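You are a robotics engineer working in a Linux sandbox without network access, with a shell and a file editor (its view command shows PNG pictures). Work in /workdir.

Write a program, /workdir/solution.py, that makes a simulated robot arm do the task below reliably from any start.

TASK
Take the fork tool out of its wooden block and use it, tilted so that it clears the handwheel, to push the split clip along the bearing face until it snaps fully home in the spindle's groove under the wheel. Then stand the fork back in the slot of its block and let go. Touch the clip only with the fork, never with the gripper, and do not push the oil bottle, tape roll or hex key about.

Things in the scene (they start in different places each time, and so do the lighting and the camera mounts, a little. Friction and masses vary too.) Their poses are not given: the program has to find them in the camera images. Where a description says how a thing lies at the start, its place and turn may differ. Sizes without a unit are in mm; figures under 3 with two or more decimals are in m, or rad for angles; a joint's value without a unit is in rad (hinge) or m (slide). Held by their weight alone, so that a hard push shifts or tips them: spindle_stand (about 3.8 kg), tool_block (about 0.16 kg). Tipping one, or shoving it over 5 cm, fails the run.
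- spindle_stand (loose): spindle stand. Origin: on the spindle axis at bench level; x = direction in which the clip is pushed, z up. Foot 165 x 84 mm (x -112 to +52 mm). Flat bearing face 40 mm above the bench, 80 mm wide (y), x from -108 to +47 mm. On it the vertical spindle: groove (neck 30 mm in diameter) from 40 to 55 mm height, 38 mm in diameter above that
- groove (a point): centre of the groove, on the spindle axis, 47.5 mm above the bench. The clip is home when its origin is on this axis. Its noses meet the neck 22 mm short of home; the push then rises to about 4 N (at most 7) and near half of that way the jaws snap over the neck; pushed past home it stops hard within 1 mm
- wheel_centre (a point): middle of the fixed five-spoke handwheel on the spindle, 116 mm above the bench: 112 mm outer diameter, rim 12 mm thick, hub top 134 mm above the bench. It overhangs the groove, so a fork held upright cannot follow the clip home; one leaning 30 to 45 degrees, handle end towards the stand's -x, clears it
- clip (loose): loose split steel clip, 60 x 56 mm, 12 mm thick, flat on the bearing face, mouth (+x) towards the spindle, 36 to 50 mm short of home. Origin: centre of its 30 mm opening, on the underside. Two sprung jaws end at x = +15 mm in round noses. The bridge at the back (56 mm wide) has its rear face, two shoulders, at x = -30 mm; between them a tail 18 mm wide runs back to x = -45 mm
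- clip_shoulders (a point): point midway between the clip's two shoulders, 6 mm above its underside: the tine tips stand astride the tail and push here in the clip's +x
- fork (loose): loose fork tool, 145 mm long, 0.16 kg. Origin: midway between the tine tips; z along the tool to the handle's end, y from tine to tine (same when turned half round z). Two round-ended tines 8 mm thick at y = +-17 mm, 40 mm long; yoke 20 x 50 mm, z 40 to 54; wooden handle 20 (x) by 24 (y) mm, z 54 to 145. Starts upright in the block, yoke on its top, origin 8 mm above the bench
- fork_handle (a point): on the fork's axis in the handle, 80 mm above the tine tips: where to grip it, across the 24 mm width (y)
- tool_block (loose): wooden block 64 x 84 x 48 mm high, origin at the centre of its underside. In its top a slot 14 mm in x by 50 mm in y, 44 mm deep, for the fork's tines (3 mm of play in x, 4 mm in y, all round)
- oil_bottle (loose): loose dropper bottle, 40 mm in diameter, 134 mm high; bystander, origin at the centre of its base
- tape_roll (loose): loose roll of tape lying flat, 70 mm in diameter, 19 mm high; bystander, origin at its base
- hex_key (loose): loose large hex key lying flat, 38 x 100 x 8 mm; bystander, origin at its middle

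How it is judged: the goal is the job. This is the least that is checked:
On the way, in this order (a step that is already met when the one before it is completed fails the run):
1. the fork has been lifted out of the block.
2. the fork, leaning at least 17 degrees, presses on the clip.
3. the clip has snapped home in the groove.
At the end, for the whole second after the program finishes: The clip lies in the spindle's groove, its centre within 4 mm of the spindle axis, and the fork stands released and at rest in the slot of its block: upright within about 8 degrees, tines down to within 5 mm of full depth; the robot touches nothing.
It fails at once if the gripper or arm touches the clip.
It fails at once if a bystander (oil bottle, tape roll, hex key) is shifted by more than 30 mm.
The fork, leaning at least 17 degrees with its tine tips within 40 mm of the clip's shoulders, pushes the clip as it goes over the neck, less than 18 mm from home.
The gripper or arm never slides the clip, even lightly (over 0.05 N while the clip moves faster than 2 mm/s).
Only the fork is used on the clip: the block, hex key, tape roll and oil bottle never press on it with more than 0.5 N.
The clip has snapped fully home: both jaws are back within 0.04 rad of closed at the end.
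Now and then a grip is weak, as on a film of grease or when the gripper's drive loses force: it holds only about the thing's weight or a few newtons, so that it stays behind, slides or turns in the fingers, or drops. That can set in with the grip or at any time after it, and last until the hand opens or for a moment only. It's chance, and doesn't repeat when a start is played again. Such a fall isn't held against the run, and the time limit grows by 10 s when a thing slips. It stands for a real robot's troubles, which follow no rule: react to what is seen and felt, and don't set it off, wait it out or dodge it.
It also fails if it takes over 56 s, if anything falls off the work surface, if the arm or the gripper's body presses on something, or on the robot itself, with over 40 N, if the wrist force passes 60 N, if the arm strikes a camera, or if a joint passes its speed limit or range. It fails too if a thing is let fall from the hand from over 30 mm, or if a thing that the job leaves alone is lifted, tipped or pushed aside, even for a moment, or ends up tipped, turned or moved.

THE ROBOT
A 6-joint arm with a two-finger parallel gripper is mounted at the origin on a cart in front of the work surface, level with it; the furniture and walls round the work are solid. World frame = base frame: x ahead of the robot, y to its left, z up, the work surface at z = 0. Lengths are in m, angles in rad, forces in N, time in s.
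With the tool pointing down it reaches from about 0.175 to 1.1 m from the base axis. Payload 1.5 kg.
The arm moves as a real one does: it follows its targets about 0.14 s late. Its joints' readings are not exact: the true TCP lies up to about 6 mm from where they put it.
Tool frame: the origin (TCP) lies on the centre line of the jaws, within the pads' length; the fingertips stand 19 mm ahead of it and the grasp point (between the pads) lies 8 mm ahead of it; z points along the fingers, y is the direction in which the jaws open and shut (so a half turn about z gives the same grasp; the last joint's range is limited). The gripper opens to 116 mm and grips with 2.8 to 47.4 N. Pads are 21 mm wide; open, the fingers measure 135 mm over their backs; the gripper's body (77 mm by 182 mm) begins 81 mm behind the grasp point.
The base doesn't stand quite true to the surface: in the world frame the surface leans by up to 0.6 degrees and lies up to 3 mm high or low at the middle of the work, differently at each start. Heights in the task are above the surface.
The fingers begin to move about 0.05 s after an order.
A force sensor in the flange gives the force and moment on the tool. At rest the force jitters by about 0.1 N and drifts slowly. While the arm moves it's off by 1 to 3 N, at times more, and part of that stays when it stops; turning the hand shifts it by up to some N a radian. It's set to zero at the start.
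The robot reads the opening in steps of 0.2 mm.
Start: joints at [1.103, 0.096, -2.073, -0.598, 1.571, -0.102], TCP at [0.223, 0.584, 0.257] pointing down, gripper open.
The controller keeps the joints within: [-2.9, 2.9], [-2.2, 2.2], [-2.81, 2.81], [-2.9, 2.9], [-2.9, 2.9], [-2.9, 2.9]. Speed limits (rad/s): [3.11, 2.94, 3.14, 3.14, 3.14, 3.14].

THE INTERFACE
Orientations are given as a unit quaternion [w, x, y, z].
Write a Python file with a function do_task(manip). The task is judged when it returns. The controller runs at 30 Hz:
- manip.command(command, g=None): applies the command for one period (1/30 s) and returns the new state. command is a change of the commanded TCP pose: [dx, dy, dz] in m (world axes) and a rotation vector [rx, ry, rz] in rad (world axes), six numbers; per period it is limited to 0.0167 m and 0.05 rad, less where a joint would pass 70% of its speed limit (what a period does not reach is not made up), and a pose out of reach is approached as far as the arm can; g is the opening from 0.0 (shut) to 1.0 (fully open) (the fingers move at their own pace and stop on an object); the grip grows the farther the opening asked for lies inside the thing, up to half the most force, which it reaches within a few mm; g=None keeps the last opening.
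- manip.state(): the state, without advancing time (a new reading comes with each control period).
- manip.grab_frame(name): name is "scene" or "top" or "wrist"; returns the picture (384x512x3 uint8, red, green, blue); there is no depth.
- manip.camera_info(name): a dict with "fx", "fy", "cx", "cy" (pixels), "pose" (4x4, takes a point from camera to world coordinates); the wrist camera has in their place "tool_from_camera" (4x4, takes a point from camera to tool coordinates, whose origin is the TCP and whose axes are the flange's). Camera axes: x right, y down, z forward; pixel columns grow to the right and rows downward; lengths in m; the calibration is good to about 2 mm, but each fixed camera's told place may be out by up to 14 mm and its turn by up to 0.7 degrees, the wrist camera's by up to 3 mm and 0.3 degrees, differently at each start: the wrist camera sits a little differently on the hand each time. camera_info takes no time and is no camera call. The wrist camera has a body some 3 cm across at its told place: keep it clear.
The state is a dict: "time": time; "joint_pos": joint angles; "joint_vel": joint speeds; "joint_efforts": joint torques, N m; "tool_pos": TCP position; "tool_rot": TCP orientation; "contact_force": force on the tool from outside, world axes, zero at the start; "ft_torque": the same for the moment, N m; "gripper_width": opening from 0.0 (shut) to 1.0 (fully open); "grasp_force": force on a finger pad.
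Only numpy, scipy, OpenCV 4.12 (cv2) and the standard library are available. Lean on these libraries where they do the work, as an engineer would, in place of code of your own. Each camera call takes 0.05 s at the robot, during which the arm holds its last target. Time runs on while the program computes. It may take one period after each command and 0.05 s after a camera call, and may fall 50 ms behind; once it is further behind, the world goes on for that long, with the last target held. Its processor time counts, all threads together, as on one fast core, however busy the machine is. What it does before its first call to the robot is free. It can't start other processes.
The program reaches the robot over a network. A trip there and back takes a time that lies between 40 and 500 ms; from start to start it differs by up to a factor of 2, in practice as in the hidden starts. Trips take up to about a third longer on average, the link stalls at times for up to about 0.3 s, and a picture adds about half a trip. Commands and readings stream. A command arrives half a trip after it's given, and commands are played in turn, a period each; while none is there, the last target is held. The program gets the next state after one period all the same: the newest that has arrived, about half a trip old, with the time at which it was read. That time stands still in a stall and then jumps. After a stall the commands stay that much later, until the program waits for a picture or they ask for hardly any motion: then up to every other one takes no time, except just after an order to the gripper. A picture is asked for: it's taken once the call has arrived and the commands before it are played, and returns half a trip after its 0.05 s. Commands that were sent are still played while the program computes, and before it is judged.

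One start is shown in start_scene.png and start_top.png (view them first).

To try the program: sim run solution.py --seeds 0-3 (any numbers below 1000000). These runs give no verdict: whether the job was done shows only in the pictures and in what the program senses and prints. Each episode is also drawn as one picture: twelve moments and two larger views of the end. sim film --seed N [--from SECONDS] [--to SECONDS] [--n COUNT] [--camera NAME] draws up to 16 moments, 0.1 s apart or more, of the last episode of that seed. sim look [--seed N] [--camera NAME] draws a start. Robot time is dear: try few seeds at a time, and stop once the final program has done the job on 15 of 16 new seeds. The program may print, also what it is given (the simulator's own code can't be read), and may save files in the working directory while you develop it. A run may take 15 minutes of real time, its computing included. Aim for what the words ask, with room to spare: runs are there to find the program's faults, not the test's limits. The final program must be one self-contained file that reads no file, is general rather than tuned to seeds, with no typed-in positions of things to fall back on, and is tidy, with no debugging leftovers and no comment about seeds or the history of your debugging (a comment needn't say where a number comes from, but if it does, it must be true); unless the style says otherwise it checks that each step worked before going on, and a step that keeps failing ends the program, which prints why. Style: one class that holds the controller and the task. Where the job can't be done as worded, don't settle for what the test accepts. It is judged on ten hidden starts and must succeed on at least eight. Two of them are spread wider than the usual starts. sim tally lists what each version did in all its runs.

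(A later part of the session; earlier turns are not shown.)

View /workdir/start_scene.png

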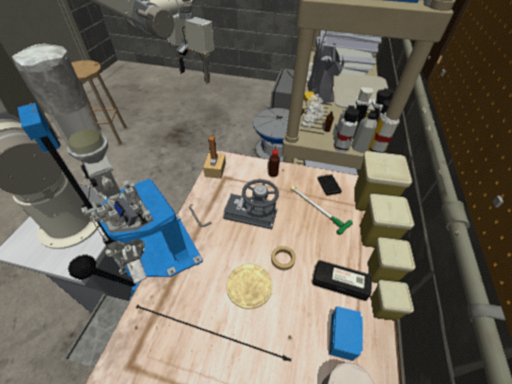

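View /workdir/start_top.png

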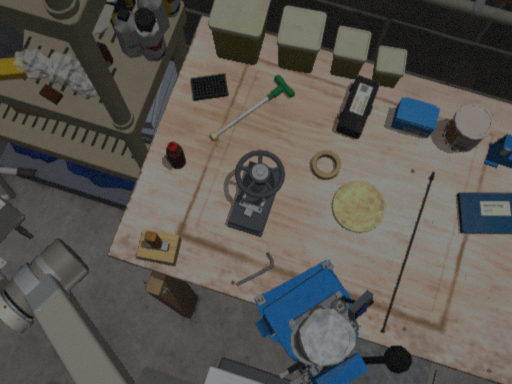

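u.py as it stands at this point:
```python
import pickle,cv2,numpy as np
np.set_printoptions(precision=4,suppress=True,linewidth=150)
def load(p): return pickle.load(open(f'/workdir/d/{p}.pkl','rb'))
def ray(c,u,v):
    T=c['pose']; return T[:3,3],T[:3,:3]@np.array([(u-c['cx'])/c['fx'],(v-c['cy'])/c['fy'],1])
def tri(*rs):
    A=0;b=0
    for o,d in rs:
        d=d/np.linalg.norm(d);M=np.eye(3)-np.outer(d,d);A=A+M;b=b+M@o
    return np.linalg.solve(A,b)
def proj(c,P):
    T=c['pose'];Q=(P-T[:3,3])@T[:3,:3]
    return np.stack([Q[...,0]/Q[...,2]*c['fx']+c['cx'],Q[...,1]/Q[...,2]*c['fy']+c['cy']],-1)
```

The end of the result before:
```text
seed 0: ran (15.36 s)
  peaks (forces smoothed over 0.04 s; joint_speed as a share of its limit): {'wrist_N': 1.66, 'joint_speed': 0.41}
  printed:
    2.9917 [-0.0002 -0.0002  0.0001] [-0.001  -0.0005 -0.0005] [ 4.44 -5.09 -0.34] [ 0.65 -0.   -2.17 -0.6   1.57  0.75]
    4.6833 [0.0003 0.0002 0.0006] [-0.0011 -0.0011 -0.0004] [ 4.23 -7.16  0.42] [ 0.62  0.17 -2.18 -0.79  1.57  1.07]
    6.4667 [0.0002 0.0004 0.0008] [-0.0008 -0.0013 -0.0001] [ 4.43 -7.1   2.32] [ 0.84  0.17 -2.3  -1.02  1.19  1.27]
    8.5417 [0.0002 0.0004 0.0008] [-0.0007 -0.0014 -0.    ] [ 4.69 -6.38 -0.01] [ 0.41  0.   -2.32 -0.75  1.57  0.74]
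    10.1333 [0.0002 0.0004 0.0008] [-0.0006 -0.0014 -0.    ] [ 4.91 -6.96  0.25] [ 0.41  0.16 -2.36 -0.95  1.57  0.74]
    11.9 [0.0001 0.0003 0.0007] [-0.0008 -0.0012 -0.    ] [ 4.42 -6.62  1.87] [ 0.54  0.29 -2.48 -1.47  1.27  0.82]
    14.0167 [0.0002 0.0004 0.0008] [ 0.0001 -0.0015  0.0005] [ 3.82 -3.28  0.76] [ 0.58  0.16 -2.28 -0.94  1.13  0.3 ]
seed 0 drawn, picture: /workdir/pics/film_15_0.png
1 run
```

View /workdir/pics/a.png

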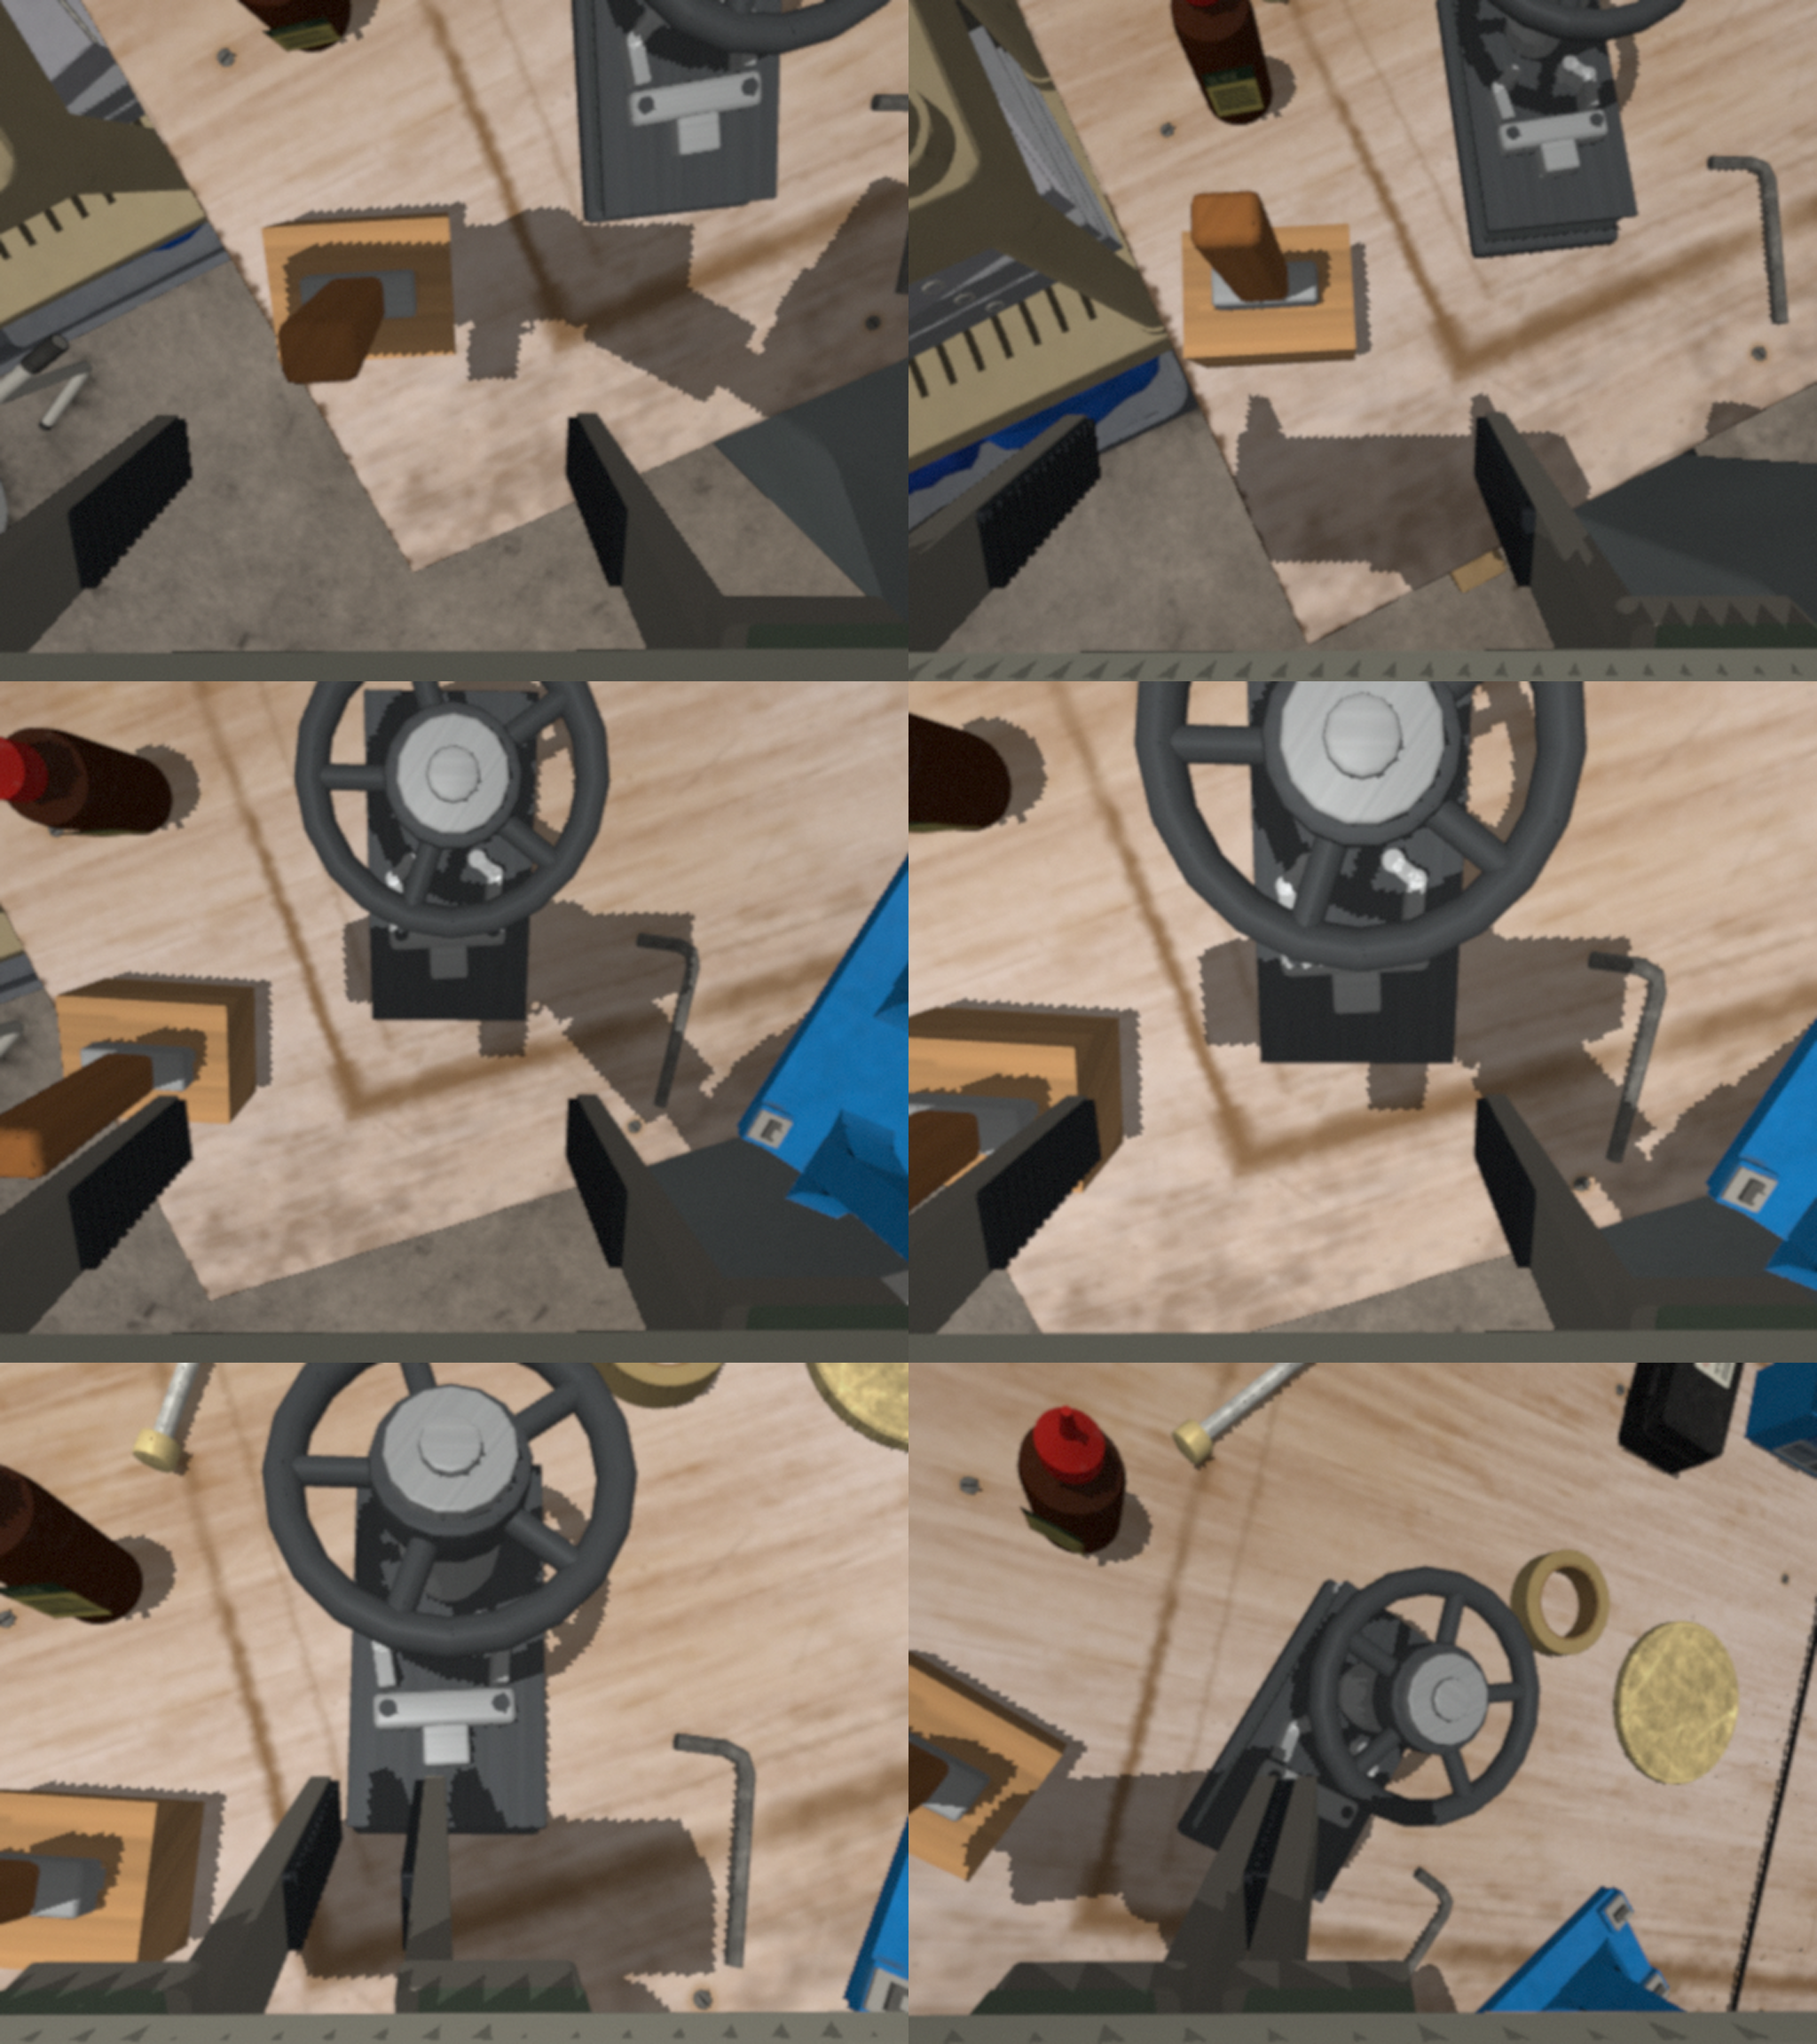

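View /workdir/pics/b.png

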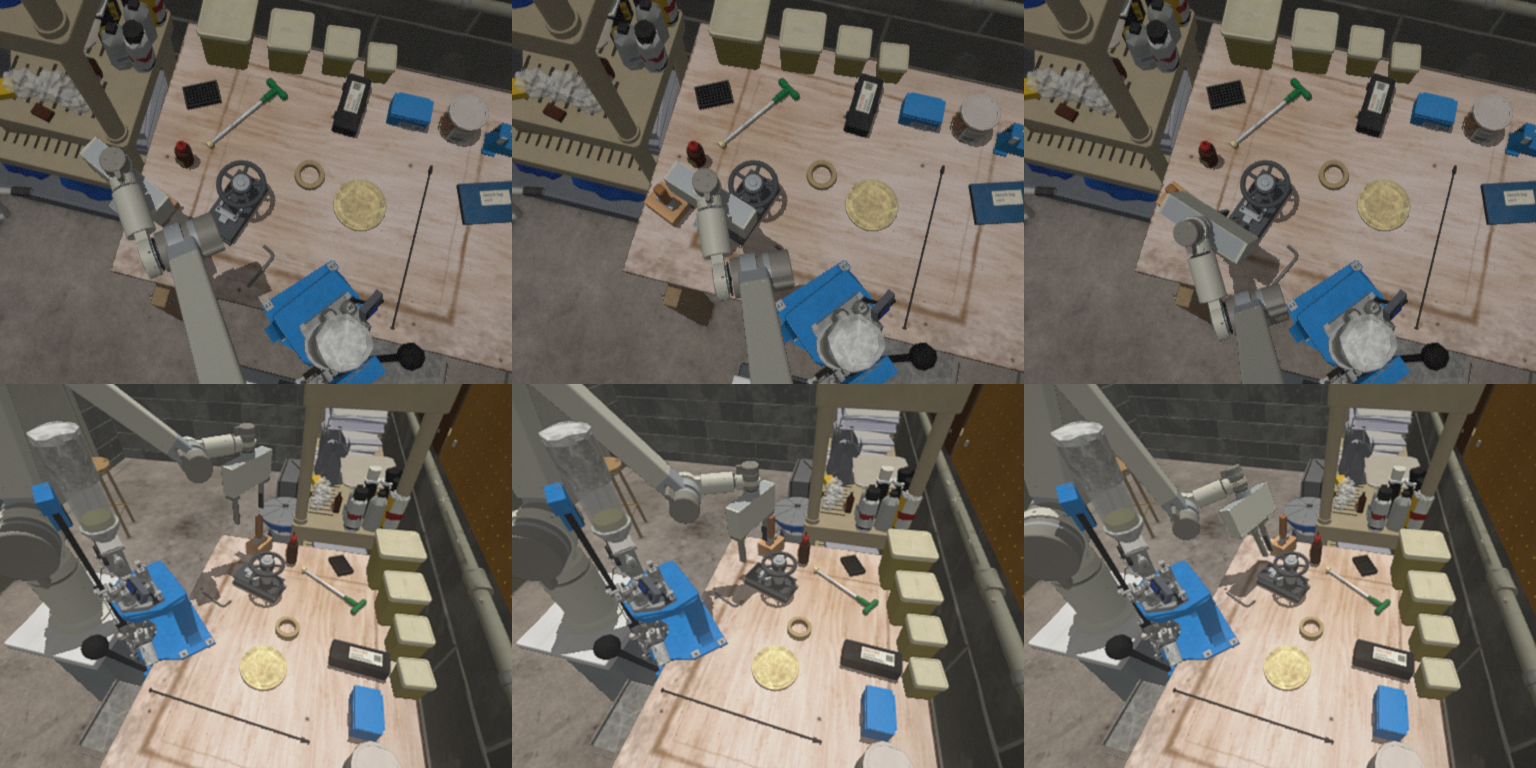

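```bash
cd /workdir; cat > kin.py <<'E'
from u import *
from scipy.spatial.transform import Rotation as Rot
from scipy.optimize import least_squares
V,log,c=load('s1_0')
S=[l[2] for l in log][::3]
Q=np.array([s['joint_pos'] for s in S]);P=np.array([s['tool_pos'] for s in S]);R=Rot.from_quat(np.array([s['tool_rot'] for s in S])[:,[1,2,3,0]])
import itertools
def rots(Q):
    R1=Rot.from_euler('z',Q[:,0]);R2=R1*Rot.from_euler('y',Q[:,1]);R3=R2*Rot.from_euler('y',-Q[:,2]);R4=R3*Rot.from_euler('y',Q[:,3])
    return R1,R2,R3,R4
R1,R2,R3,R4=rots(Q)
for s5,s6 in itertools.product([1,-1],[1,-1]):
    R5=R4*Rot.from_euler('z',s5*(Q[:,4]-np.pi/2));R6=R5*Rot.from_euler('x',s6*Q[:,5])
    E=(R6.inv()*R).as_matrix();print(s5,s6,E.std(0).max())
    if E.std(0).max()<.01:
        print(E.mean(0))
        cols=[np.tile([0,0,1.],(len(Q),1)),R1.apply([1,0,0]),R1.apply([0,1,0]),R2.apply([0,0,1]),R2.apply([1,0,0]),R3.apply([0,0,1]),R3.apply([1,0,0]),R4.apply([0,0,1]),R4.apply([1,0,0]),R5.apply([1,0,0]),R5.apply([0,1,0])]
        A=np.stack(cols,-1).reshape(-1,len(cols));x=np.linalg.lstsq(A,P.ravel(),rcond=None)[0];print(x,np.abs(A@x-P.ravel()).max())
for l in log[::6]: print(round(l[2]['time'],2),l[0],l[2]['tool_pos'],l[2]['contact_force'].round(2),l[2]['ft_torque'].round(3))
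E
python3 kin.py; sim film --seed 0 --from 11 --to 12 --n 2 --camera xx
```

View /workdir/pics/film_15_0.png

```text
1 1 2.127772744886683e-16
[[-0. -0.  1.]
 [ 0. -1. -0.]
 [ 1.  0.  0.]]
[ 0.287   0.      0.0639  0.4728 -0.      0.4937  0.      0.1685  0.      0.2223  0.    ] 5.551115123125783e-16
1 -1 0.5388414071183212
-1 1 0.22213623610668545
-1 -1 0.5162686221946557
0.0 [0.223  0.5833 0.2567] [0.2228 0.5835 0.2567] [0. 0. 0.] [-0.    -0.001  0.001]
0.19 [0.2306 0.5762 0.2568] [0.2228 0.5835 0.2567] [0.03 0.15 0.04] [ 0.001 -0.003 -0.007]
0.39 [0.2488 0.5593 0.2571] [0.2288 0.5799 0.2589] [-0.77  0.34  0.69] [ 0.022 -0.001  0.005]
0.58 [0.2754 0.5345 0.2576] [0.2428 0.5657 0.2583] [-1.04  0.53 -0.89] [ 0.025  0.011 -0.011]
0.8 [0.3074 0.5048 0.2581] [0.2691 0.5412 0.2587] [ 0.72  0.09 -0.43] [ 0.001 -0.042 -0.009]
0.99 [0.341  0.4735 0.2587] [0.2976 0.5147 0.2592] [ 2.21 -0.43 -0.47] [-0.023 -0.083 -0.019]
1.19 [0.3723 0.4444 0.2592] [0.3306 0.4842 0.2599] [ 3.42 -2.   -0.13] [-0.072 -0.117 -0.021]
1.39 [0.3977 0.4207 0.2596] [0.363  0.4543 0.2606] [ 3.8  -2.23 -0.47] [-0.126 -0.147 -0.041]
1.6 [0.4143 0.4053 0.2599] [0.3917 0.4278 0.2612] [ 4.52 -3.14 -0.04] [-0.16  -0.167 -0.051]
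1.79 [0.42 0.4  0.26] [0.41   0.4103 0.2613] [ 4.12 -4.42 -0.4 ] [-0.185 -0.176 -0.049]
1.98 [0.42 0.4  0.26] [0.4186 0.4016 0.2613] [ 4.91 -5.27 -0.18] [-0.201 -0.178 -0.05 ]
2.18 [0.42 0.4  0.26] [0.4196 0.4005 0.2613] [ 4.28 -4.62 -0.25] [-0.197 -0.158 -0.045]
2.4 [0.42 0.4  0.26] [0.4196 0.4005 0.2613] [ 4.39 -4.59 -0.33] [-0.192 -0.163 -0.054]
3.12 [0.425  0.4    0.2468] [0.4198 0.3998 0.26  ] [ 4.79 -5.18 -0.26] [-0.196 -0.182 -0.063]
3.32 [0.4425 0.4    0.2   ] [0.4243 0.4008 0.2527] [ 4.68 -6.73  0.93] [-0.201 -0.131 -0.056]
3.52 [0.45 0.4  0.18] [0.443  0.4027 0.2127] [ 5.56 -6.45 -0.88] [-0.232 -0.187 -0.072]
3.71 [0.45 0.4  0.18] [0.4506 0.4009 0.1836] [ 4.6  -7.63 -1.02] [-0.272 -0.185 -0.079]
3.92 [0.45 0.4  0.18] [0.4513 0.401  0.1818] [ 4.22 -7.19 -0.02] [-0.266 -0.145 -0.076]
4.12 [0.45 0.4  0.18] [0.4505 0.4004 0.1809] [ 4.5  -7.32  0.12] [-0.262 -0.158 -0.078]
4.84 [0.4401 0.404  0.18  ] [0.4503 0.4002 0.1806] [ 4.43 -6.71  0.23] [-0.241 -0.15  -0.069]
5.05 [0.4139 0.4145 0.18  ] [0.4465 0.4005 0.1804] [ 5.37 -7.94  0.41] [-0.273 -0.198 -0.097]
5.25 [0.4  0.42 0.18] [0.4221 0.4099 0.1797] [ 4.36 -8.87  1.66] [-0.171 -0.002 -0.112]
5.45 [0.4  0.42 0.18] [0.4024 0.4186 0.182 ] [ 3.47 -7.02  2.23] [-0.093  0.124 -0.126]
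5.66 [0.4  0.42 0.18] [0.4016 0.4193 0.1821] [ 4.69 -7.18  2.12] [-0.124  0.088 -0.127]
5.85 [0.4  0.42 0.18] [0.4013 0.4195 0.1812] [ 4.47 -7.27  2.12] [-0.108  0.074 -0.127]
6.6 [0.4032 0.412  0.1811] [0.4002 0.4204 0.1808] [ 4.62 -7.22  2.23] [-0.128  0.059 -0.128]
6.79 [0.4181 0.3747 0.186 ] [0.4006 0.4159 0.1788] [ 3.65 -6.39  1.58] [-0.037  0.115 -0.112]
6.99 [0.4386 0.3235 0.1929] [0.4135 0.3856 0.1834] [ 4.49 -6.32  1.92] [-0.108  0.064 -0.101]
7.19 [0.4551 0.2823 0.1984] [0.4339 0.3364 0.1902] [ 4.52 -6.28  1.94] [-0.18  -0.054 -0.097]
7.39 [0.46 0.27 0.2 ] [0.4484 0.2899 0.1925] [ 4.43 -6.8   1.36] [-0.289 -0.138 -0.07 ]
7.58 [0.46 0.27 0.2 ] [0.4561 0.2716 0.1954] [ 5.3  -6.75 -0.37] [-0.276 -0.185 -0.068]
7.79 [0.46 0.27 0.2 ] [0.4583 0.2714 0.1986] [ 4.76 -6.07 -0.42] [-0.235 -0.177 -0.065]
7.99 [0.46 0.27 0.2 ] [0.4593 0.2711 0.2001] [ 4.44 -6.7  -0.34] [-0.254 -0.163 -0.069]
8.71 [0.46   0.27   0.1741] [0.4602 0.2704 0.2008] [ 4.64 -6.6  -0.14] [-0.245 -0.162 -0.082]
8.91 [0.46   0.27   0.1312] [0.4666 0.2732 0.1915] [ 4.89 -7.09  2.19] [-0.229 -0.199 -0.083]
9.11 [0.46 0.27 0.13] [0.4638 0.272  0.1445] [ 3.97 -6.87 -1.24] [-0.259 -0.166 -0.061]
9.32 [0.46 0.27 0.13] [0.4628 0.2715 0.1347] [ 4.7  -6.55  0.41] [-0.242 -0.168 -0.083]
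9.45 [0.46 0.27 0.13] [0.4621 0.2712 0.1341] [ 4.67 -6.53  0.4 ] [-0.239 -0.177 -0.065]
10.22 [0.46   0.27   0.1293] [0.4602 0.2704 0.1308] [ 4.66 -6.59  0.51] [-0.249 -0.172 -0.065]
10.43 [0.46   0.27   0.1245] [0.4639 0.2682 0.1318] [ 5.38 -6.72  0.36] [-0.266 -0.16  -0.083]
10.62 [0.46   0.27   0.1203] [0.465  0.2673 0.1285] [ 5.   -7.09  1.57] [-0.193 -0.07  -0.1  ]
10.82 [0.46 0.27 0.12] [0.4608 0.2677 0.12  ] [ 3.93 -7.15  1.86] [-0.126  0.079 -0.128]
11.03 [0.46 0.27 0.12] [0.4606 0.268  0.1193] [ 4.49 -6.79  2.47] [-0.113  0.068 -0.118]
11.22 [0.46 0.27 0.12] [0.4607 0.2691 0.1205] [ 3.9  -6.34  1.38] [-0.122  0.099 -0.131]
11.96 [0.4605 0.2703 0.1209] [0.4601 0.2703 0.1207] [ 4.41 -6.6   1.99] [-0.131  0.09  -0.125]
12.17 [0.4675 0.2738 0.1332] [0.4599 0.2699 0.1205] [ 4.53 -6.52  2.15] [-0.107  0.059 -0.136]
12.37 [0.48  0.28  0.155] [0.4621 0.2706 0.1262] [ 4.32 -5.7   0.96] [-0.09   0.079 -0.124]
12.57 [0.4925 0.2862 0.1768] [0.4751 0.2772 0.1477] [ 4.35 -3.37  1.4 ] [-0.018  0.046 -0.077]
12.77 [0.4995 0.2897 0.1891] [0.4885 0.2842 0.1706] [ 4.01 -3.91  1.33] [ 0.059  0.044 -0.034]
12.96 [0.5  0.29 0.19] [0.4966 0.2888 0.1847] [ 4.6  -3.47  1.51] [ 0.088  0.037 -0.023]
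13.16 [0.5  0.29 0.19] [0.4986 0.2895 0.1881] [ 4.17 -3.34  0.68] [ 0.106  0.056 -0.027]
13.37 [0.5  0.29 0.19] [0.4995 0.2899 0.1897] [ 3.83 -3.23  0.57] [ 0.104  0.061 -0.029]
refused: cameras: scene, top, wrist
```

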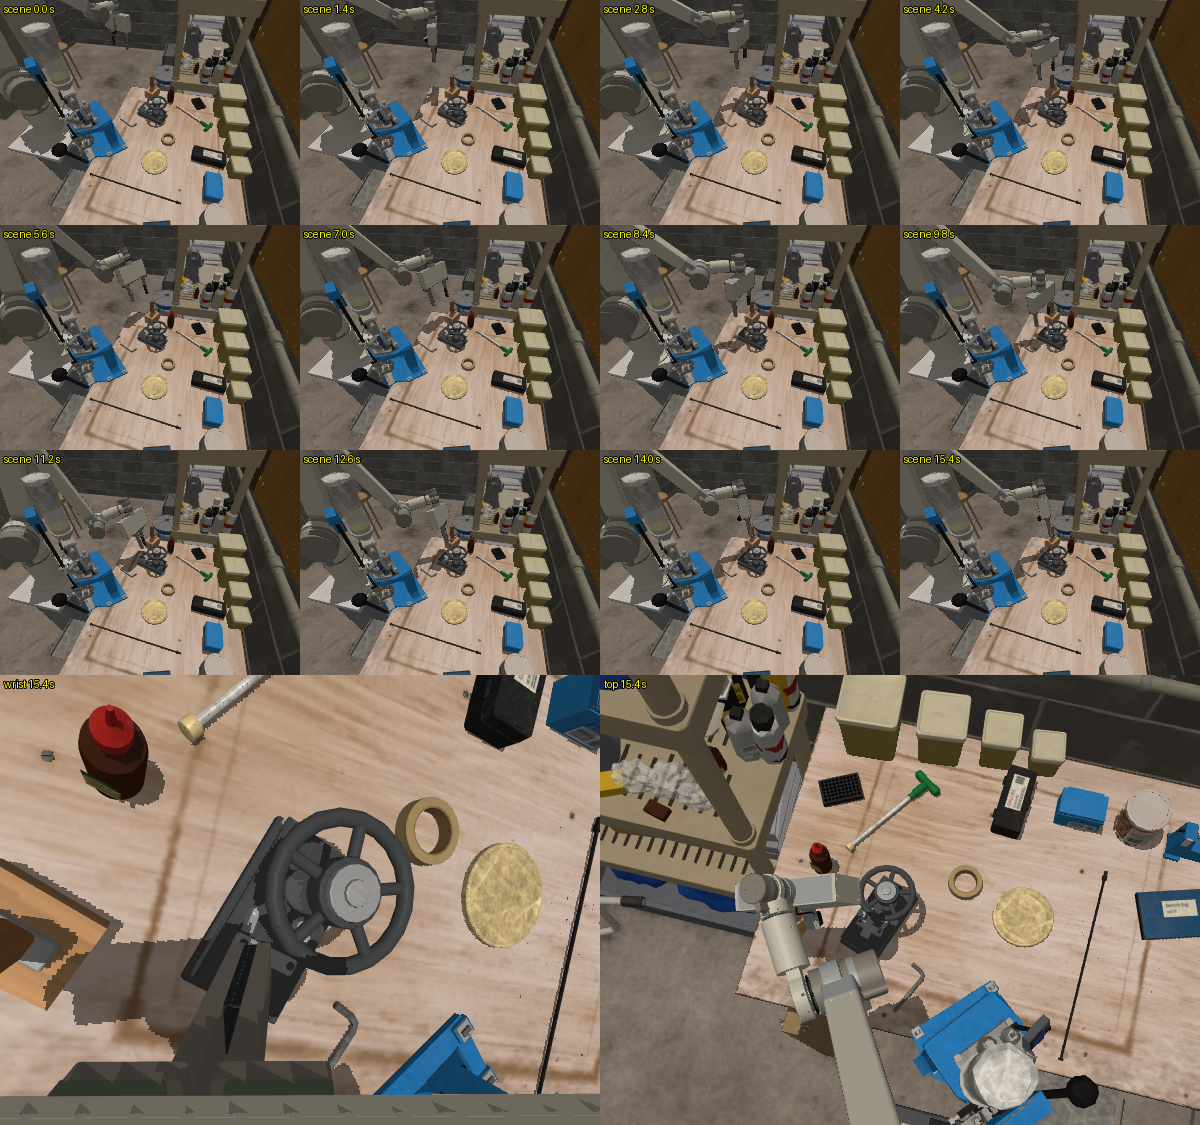

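```bash
cd /workdir; cat >> u.py <<'E'
from scipy.spatial.transform import Rotation as Rot
def fk(q):
    R1=Rot.from_euler('z',q[0]);R2=R1*Rot.from_euler('y',q[1]);R3=R2*Rot.from_euler('y',-q[2]);R4=R3*Rot.from_euler('y',q[3]);R5=R4*Rot.from_euler('z',q[4]-np.pi/2)
    a=np.array([0,0,.287]);b=a+R2.apply([0,0,.4728]);c=b+R3.apply([0,0,.4937]);d=c+R1.apply([0,.0639,0]);e=d+R4.apply([0,0,.1685]);f=e+R5.apply([.2223,0,0])
    return np.array([a,b,c,d,e,f]),R1.apply([0,1,0])
E
python3 -c "
from u import *
V,log,C=load('s1_0')
O=[]
for k,n,box in [(2,'top',(80,150,440,384)),(3,'scene',(0,20,360,310))]:
  row=[]
  for i in (4,5):
    I=cv2.resize(V[i][k][:,:,::-1],None,fx=2.7,fy=2.7,interpolation=cv2.INTER_CUBIC);I=cv2.convertScaleAbs(I,alpha=1.4)
    P,y=fk(V[i][1]['joint_pos']);print(P)
    f=lambda P:((proj(C[n],P)+.5)*2.7).astype(np.int32)
    cv2.polylines(I,[f(P)],0,(0,0,255))
    for o in (-.06,-.03,.03): cv2.polylines(I,[f(P[1:3]+o*y)],0,(0,255,0))
    t=np.linspace(0,6.28,30)
    for z in (.563,.45,.35): cv2.polylines(I,[f(np.c_[.246+.04*np.cos(t),-.01+.04*np.sin(t),0*t+z])],0,(255,0,255))
    x0,y0,x1,y1=(np.array(box)*2.7).astype(int);row.append(I[y0:y1,x0:x1])
  O.append(np.hstack(row))
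cv2.imwrite('pics/a.png',np.vstack(O))
"
for s in $(seq 100 147); do f=$(sim look --seed $s --camera top | awk '{print $2}'); mv $f d/top_$s.png; done
python3 -c "
import cv2,numpy as np
I=[cv2.imread(f'd/top_{s}.png')[70:320,100:360] for s in range(100,148)]
cv2.imwrite('pics/b.png',np.vstack([np.hstack(I[i*8:i*8+8]) for i in range(6)]))"
```

View /workdir/pics/a.png

View /workdir/pics/b.png

```text
[[0.     0.     0.287 ]
 [0.067  0.0293 0.7541]
 [0.3311 0.1446 0.3532]
 [0.3055 0.2031 0.3532]
 [0.4599 0.2705 0.3535]
 [0.4604 0.2704 0.1312]]
[[0.     0.     0.287 ]
 [0.1157 0.0686 0.7403]
 [0.2708 0.1606 0.2807]
 [0.2382 0.2155 0.2807]
 [0.378  0.2984 0.3253]
 [0.4601 0.2702 0.1207]]
[[0.     0.     0.287 ]
 [0.067  0.0293 0.7541]
 [0.3311 0.1446 0.3532]
 [0.3055 0.2031 0.3532]
 [0.4599 0.2705 0.3535]
 [0.4604 0.2704 0.1312]]
[[0.     0.     0.287 ]
 [0.1157 0.0686 0.7403]
 [0.2708 0.1606 0.2807]
 [0.2382 0.2155 0.2807]
 [0.378  0.2984 0.3253]
 [0.4601 0.2702 0.1207]]
```

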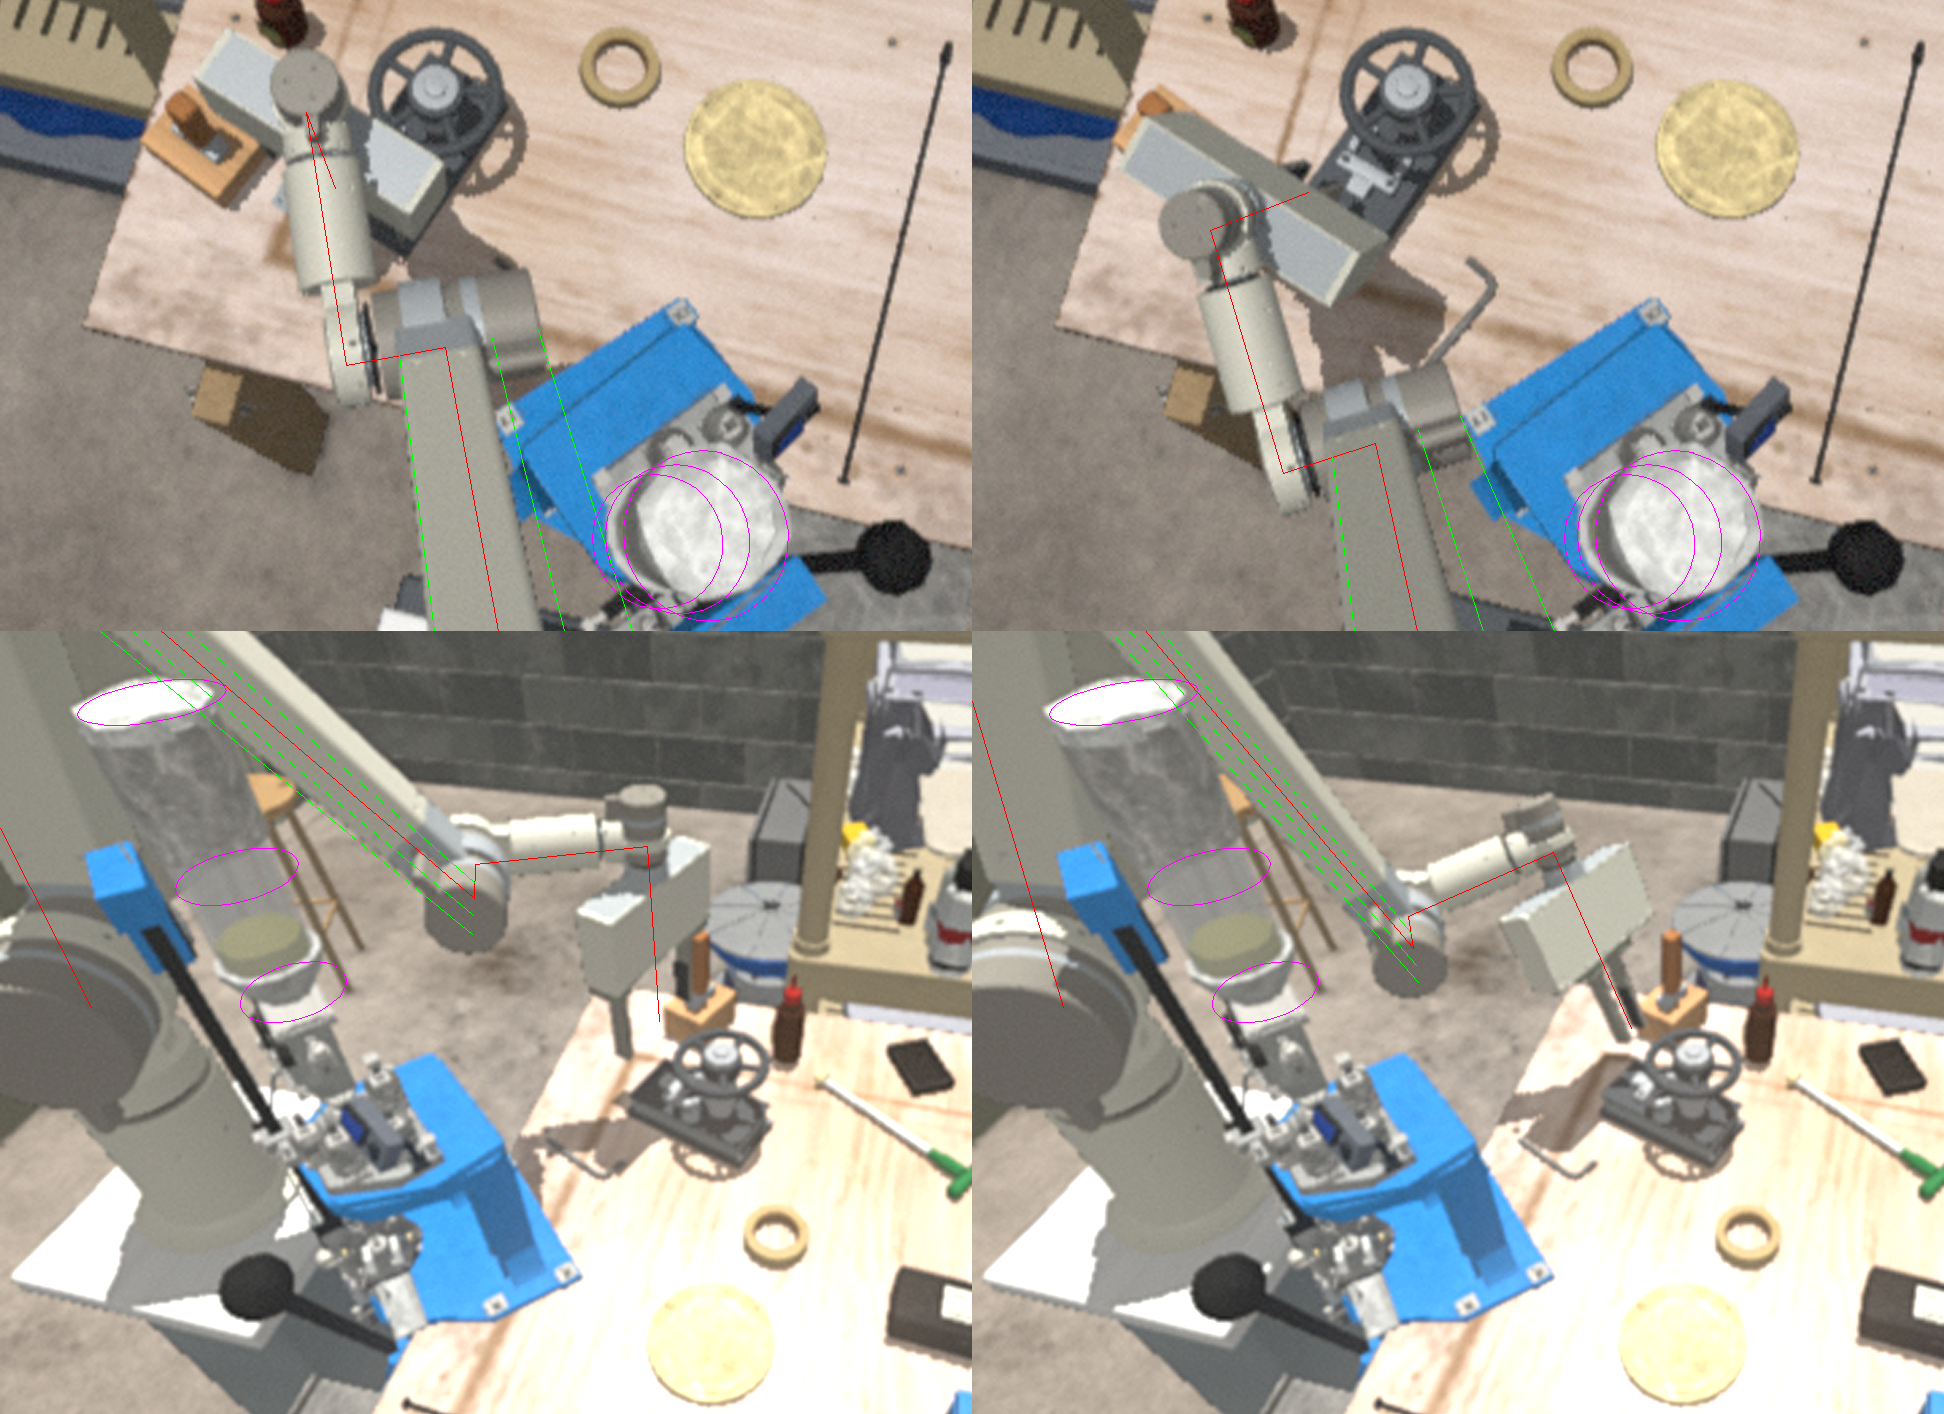

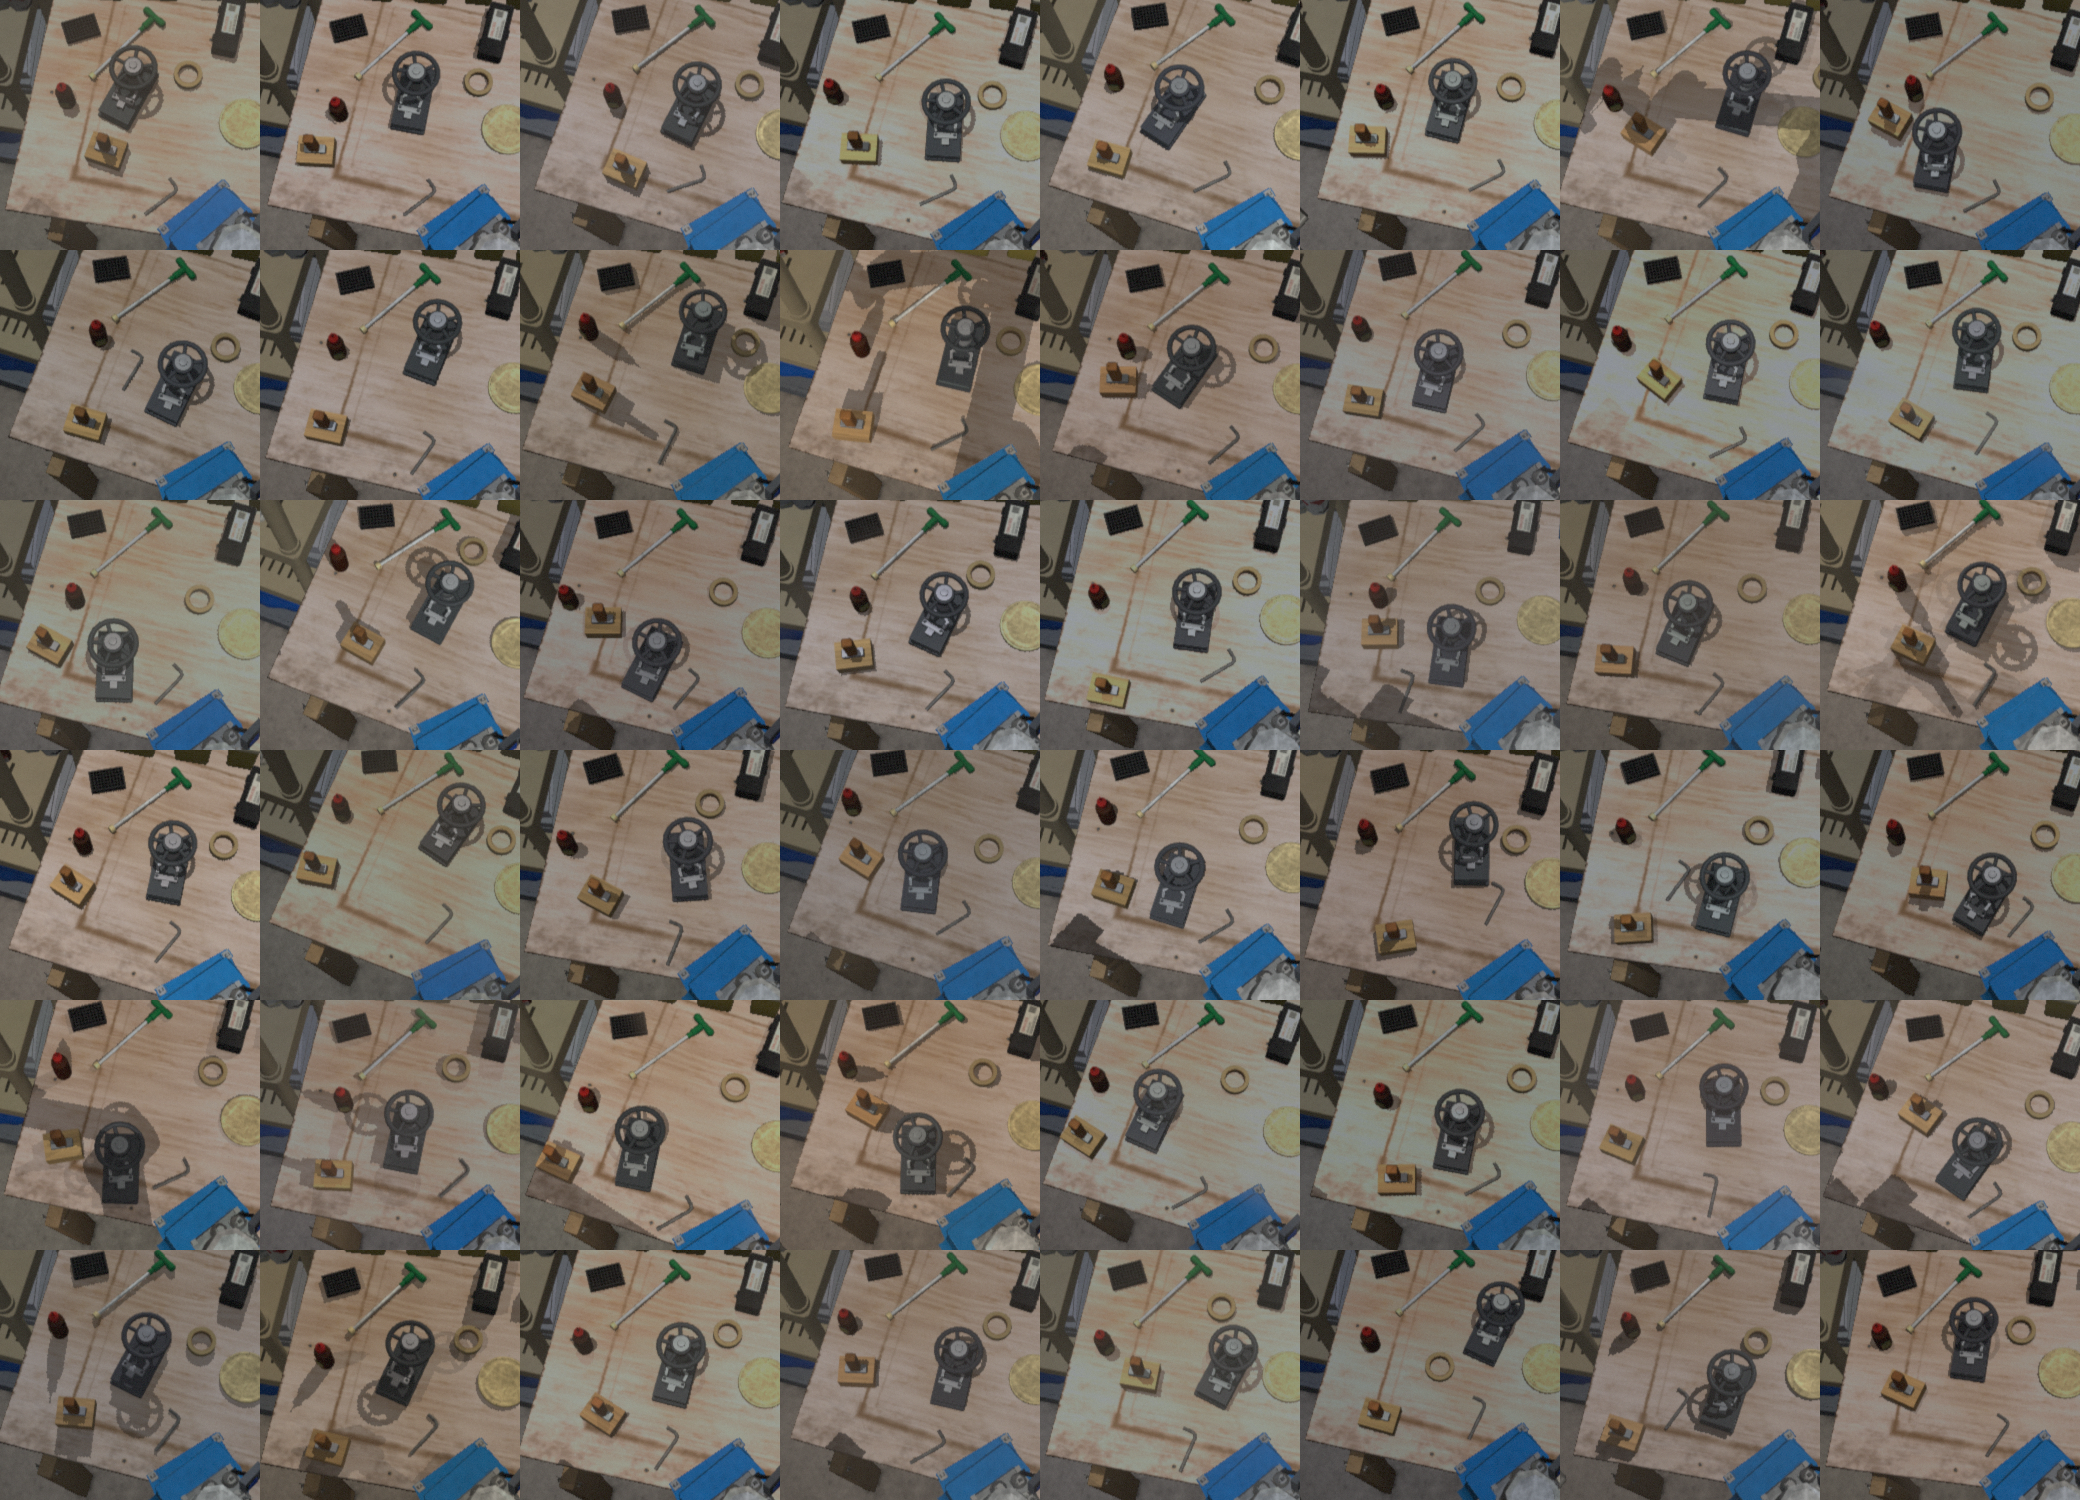

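```bash
cd /workdir; cat > reg.py <<'E'
# approximate camera pose for 'sim look' pictures, by registering the bench to a picture with known pose (offline testing only)
from u import *
im0,c0=load('s0_0')['top']
sift=cv2.SIFT_create(contrastThreshold=.01)
def feat(im): return sift.detectAndCompute(cv2.normalize(cv2.cvtColor(im,cv2.COLOR_RGB2GRAY),None,0,255,cv2.NORM_MINMAX),None)
k0,d0=feat(im0);out={}
for s in range(100,148):
    im=cv2.imread(f'd/top_{s}.png')[:,:,::-1].copy();k,d=feat(im)
    M=[a for a,b in cv2.BFMatcher().knnMatch(d0,d,2) if a.distance<.7*b.distance]
    p0=np.array([k0[m.queryIdx].pt for m in M]);p=np.array([k[m.trainIdx].pt for m in M])
    H,inl=cv2.findHomography(p0,p,cv2.RANSAC,2.);inl=inl.ravel()>0
    a=np.array([ray(c0,*x)[1] for x in p0[inl]]);c=dict(c0,pose=np.eye(4));b=np.array([ray(c,*x)[1] for x in p[inl]])
    n=lambda v:v/np.linalg.norm(v,axis=1,keepdims=True)
    T=c0['pose'].copy();T[:3,:3]=Rot.align_vectors(n(a),n(b))[0].as_matrix();out[s]=(im,dict(c0,pose=T))
for s in range(12): out[s]=load(f's0_{s}')['top']
pickle.dump(out,open('d/tops.pkl','wb'))
E
python3 reg.py; cat > c0.py <<'E'
from u import *
T=load('tops');rows=[]
for s in [0,4,6,8,106,111,123,132,141,134]:
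    im=cv2.GaussianBlur(T[s][0],(0,0),.7).astype(np.float32)[90:310,110:330];L=np.log(im+4)
    f=[im[:,:,::-1]*1.5]+[np.repeat(x[...,None],3,2) for x in [(L[...,0]-L[...,2])*150+40,(L[...,0]-L[...,1])*250+40,(L[...,1]-L[...,2])*250+40]]
    rows.append(np.hstack(f))
cv2.imwrite('pics/a.png',np.hstack([np.vstack(rows[:5]),np.vstack(rows[5:])]).clip(0,255).astype(np.uint8))
E
python3 c0.py
```

View /workdir/pics/a.png

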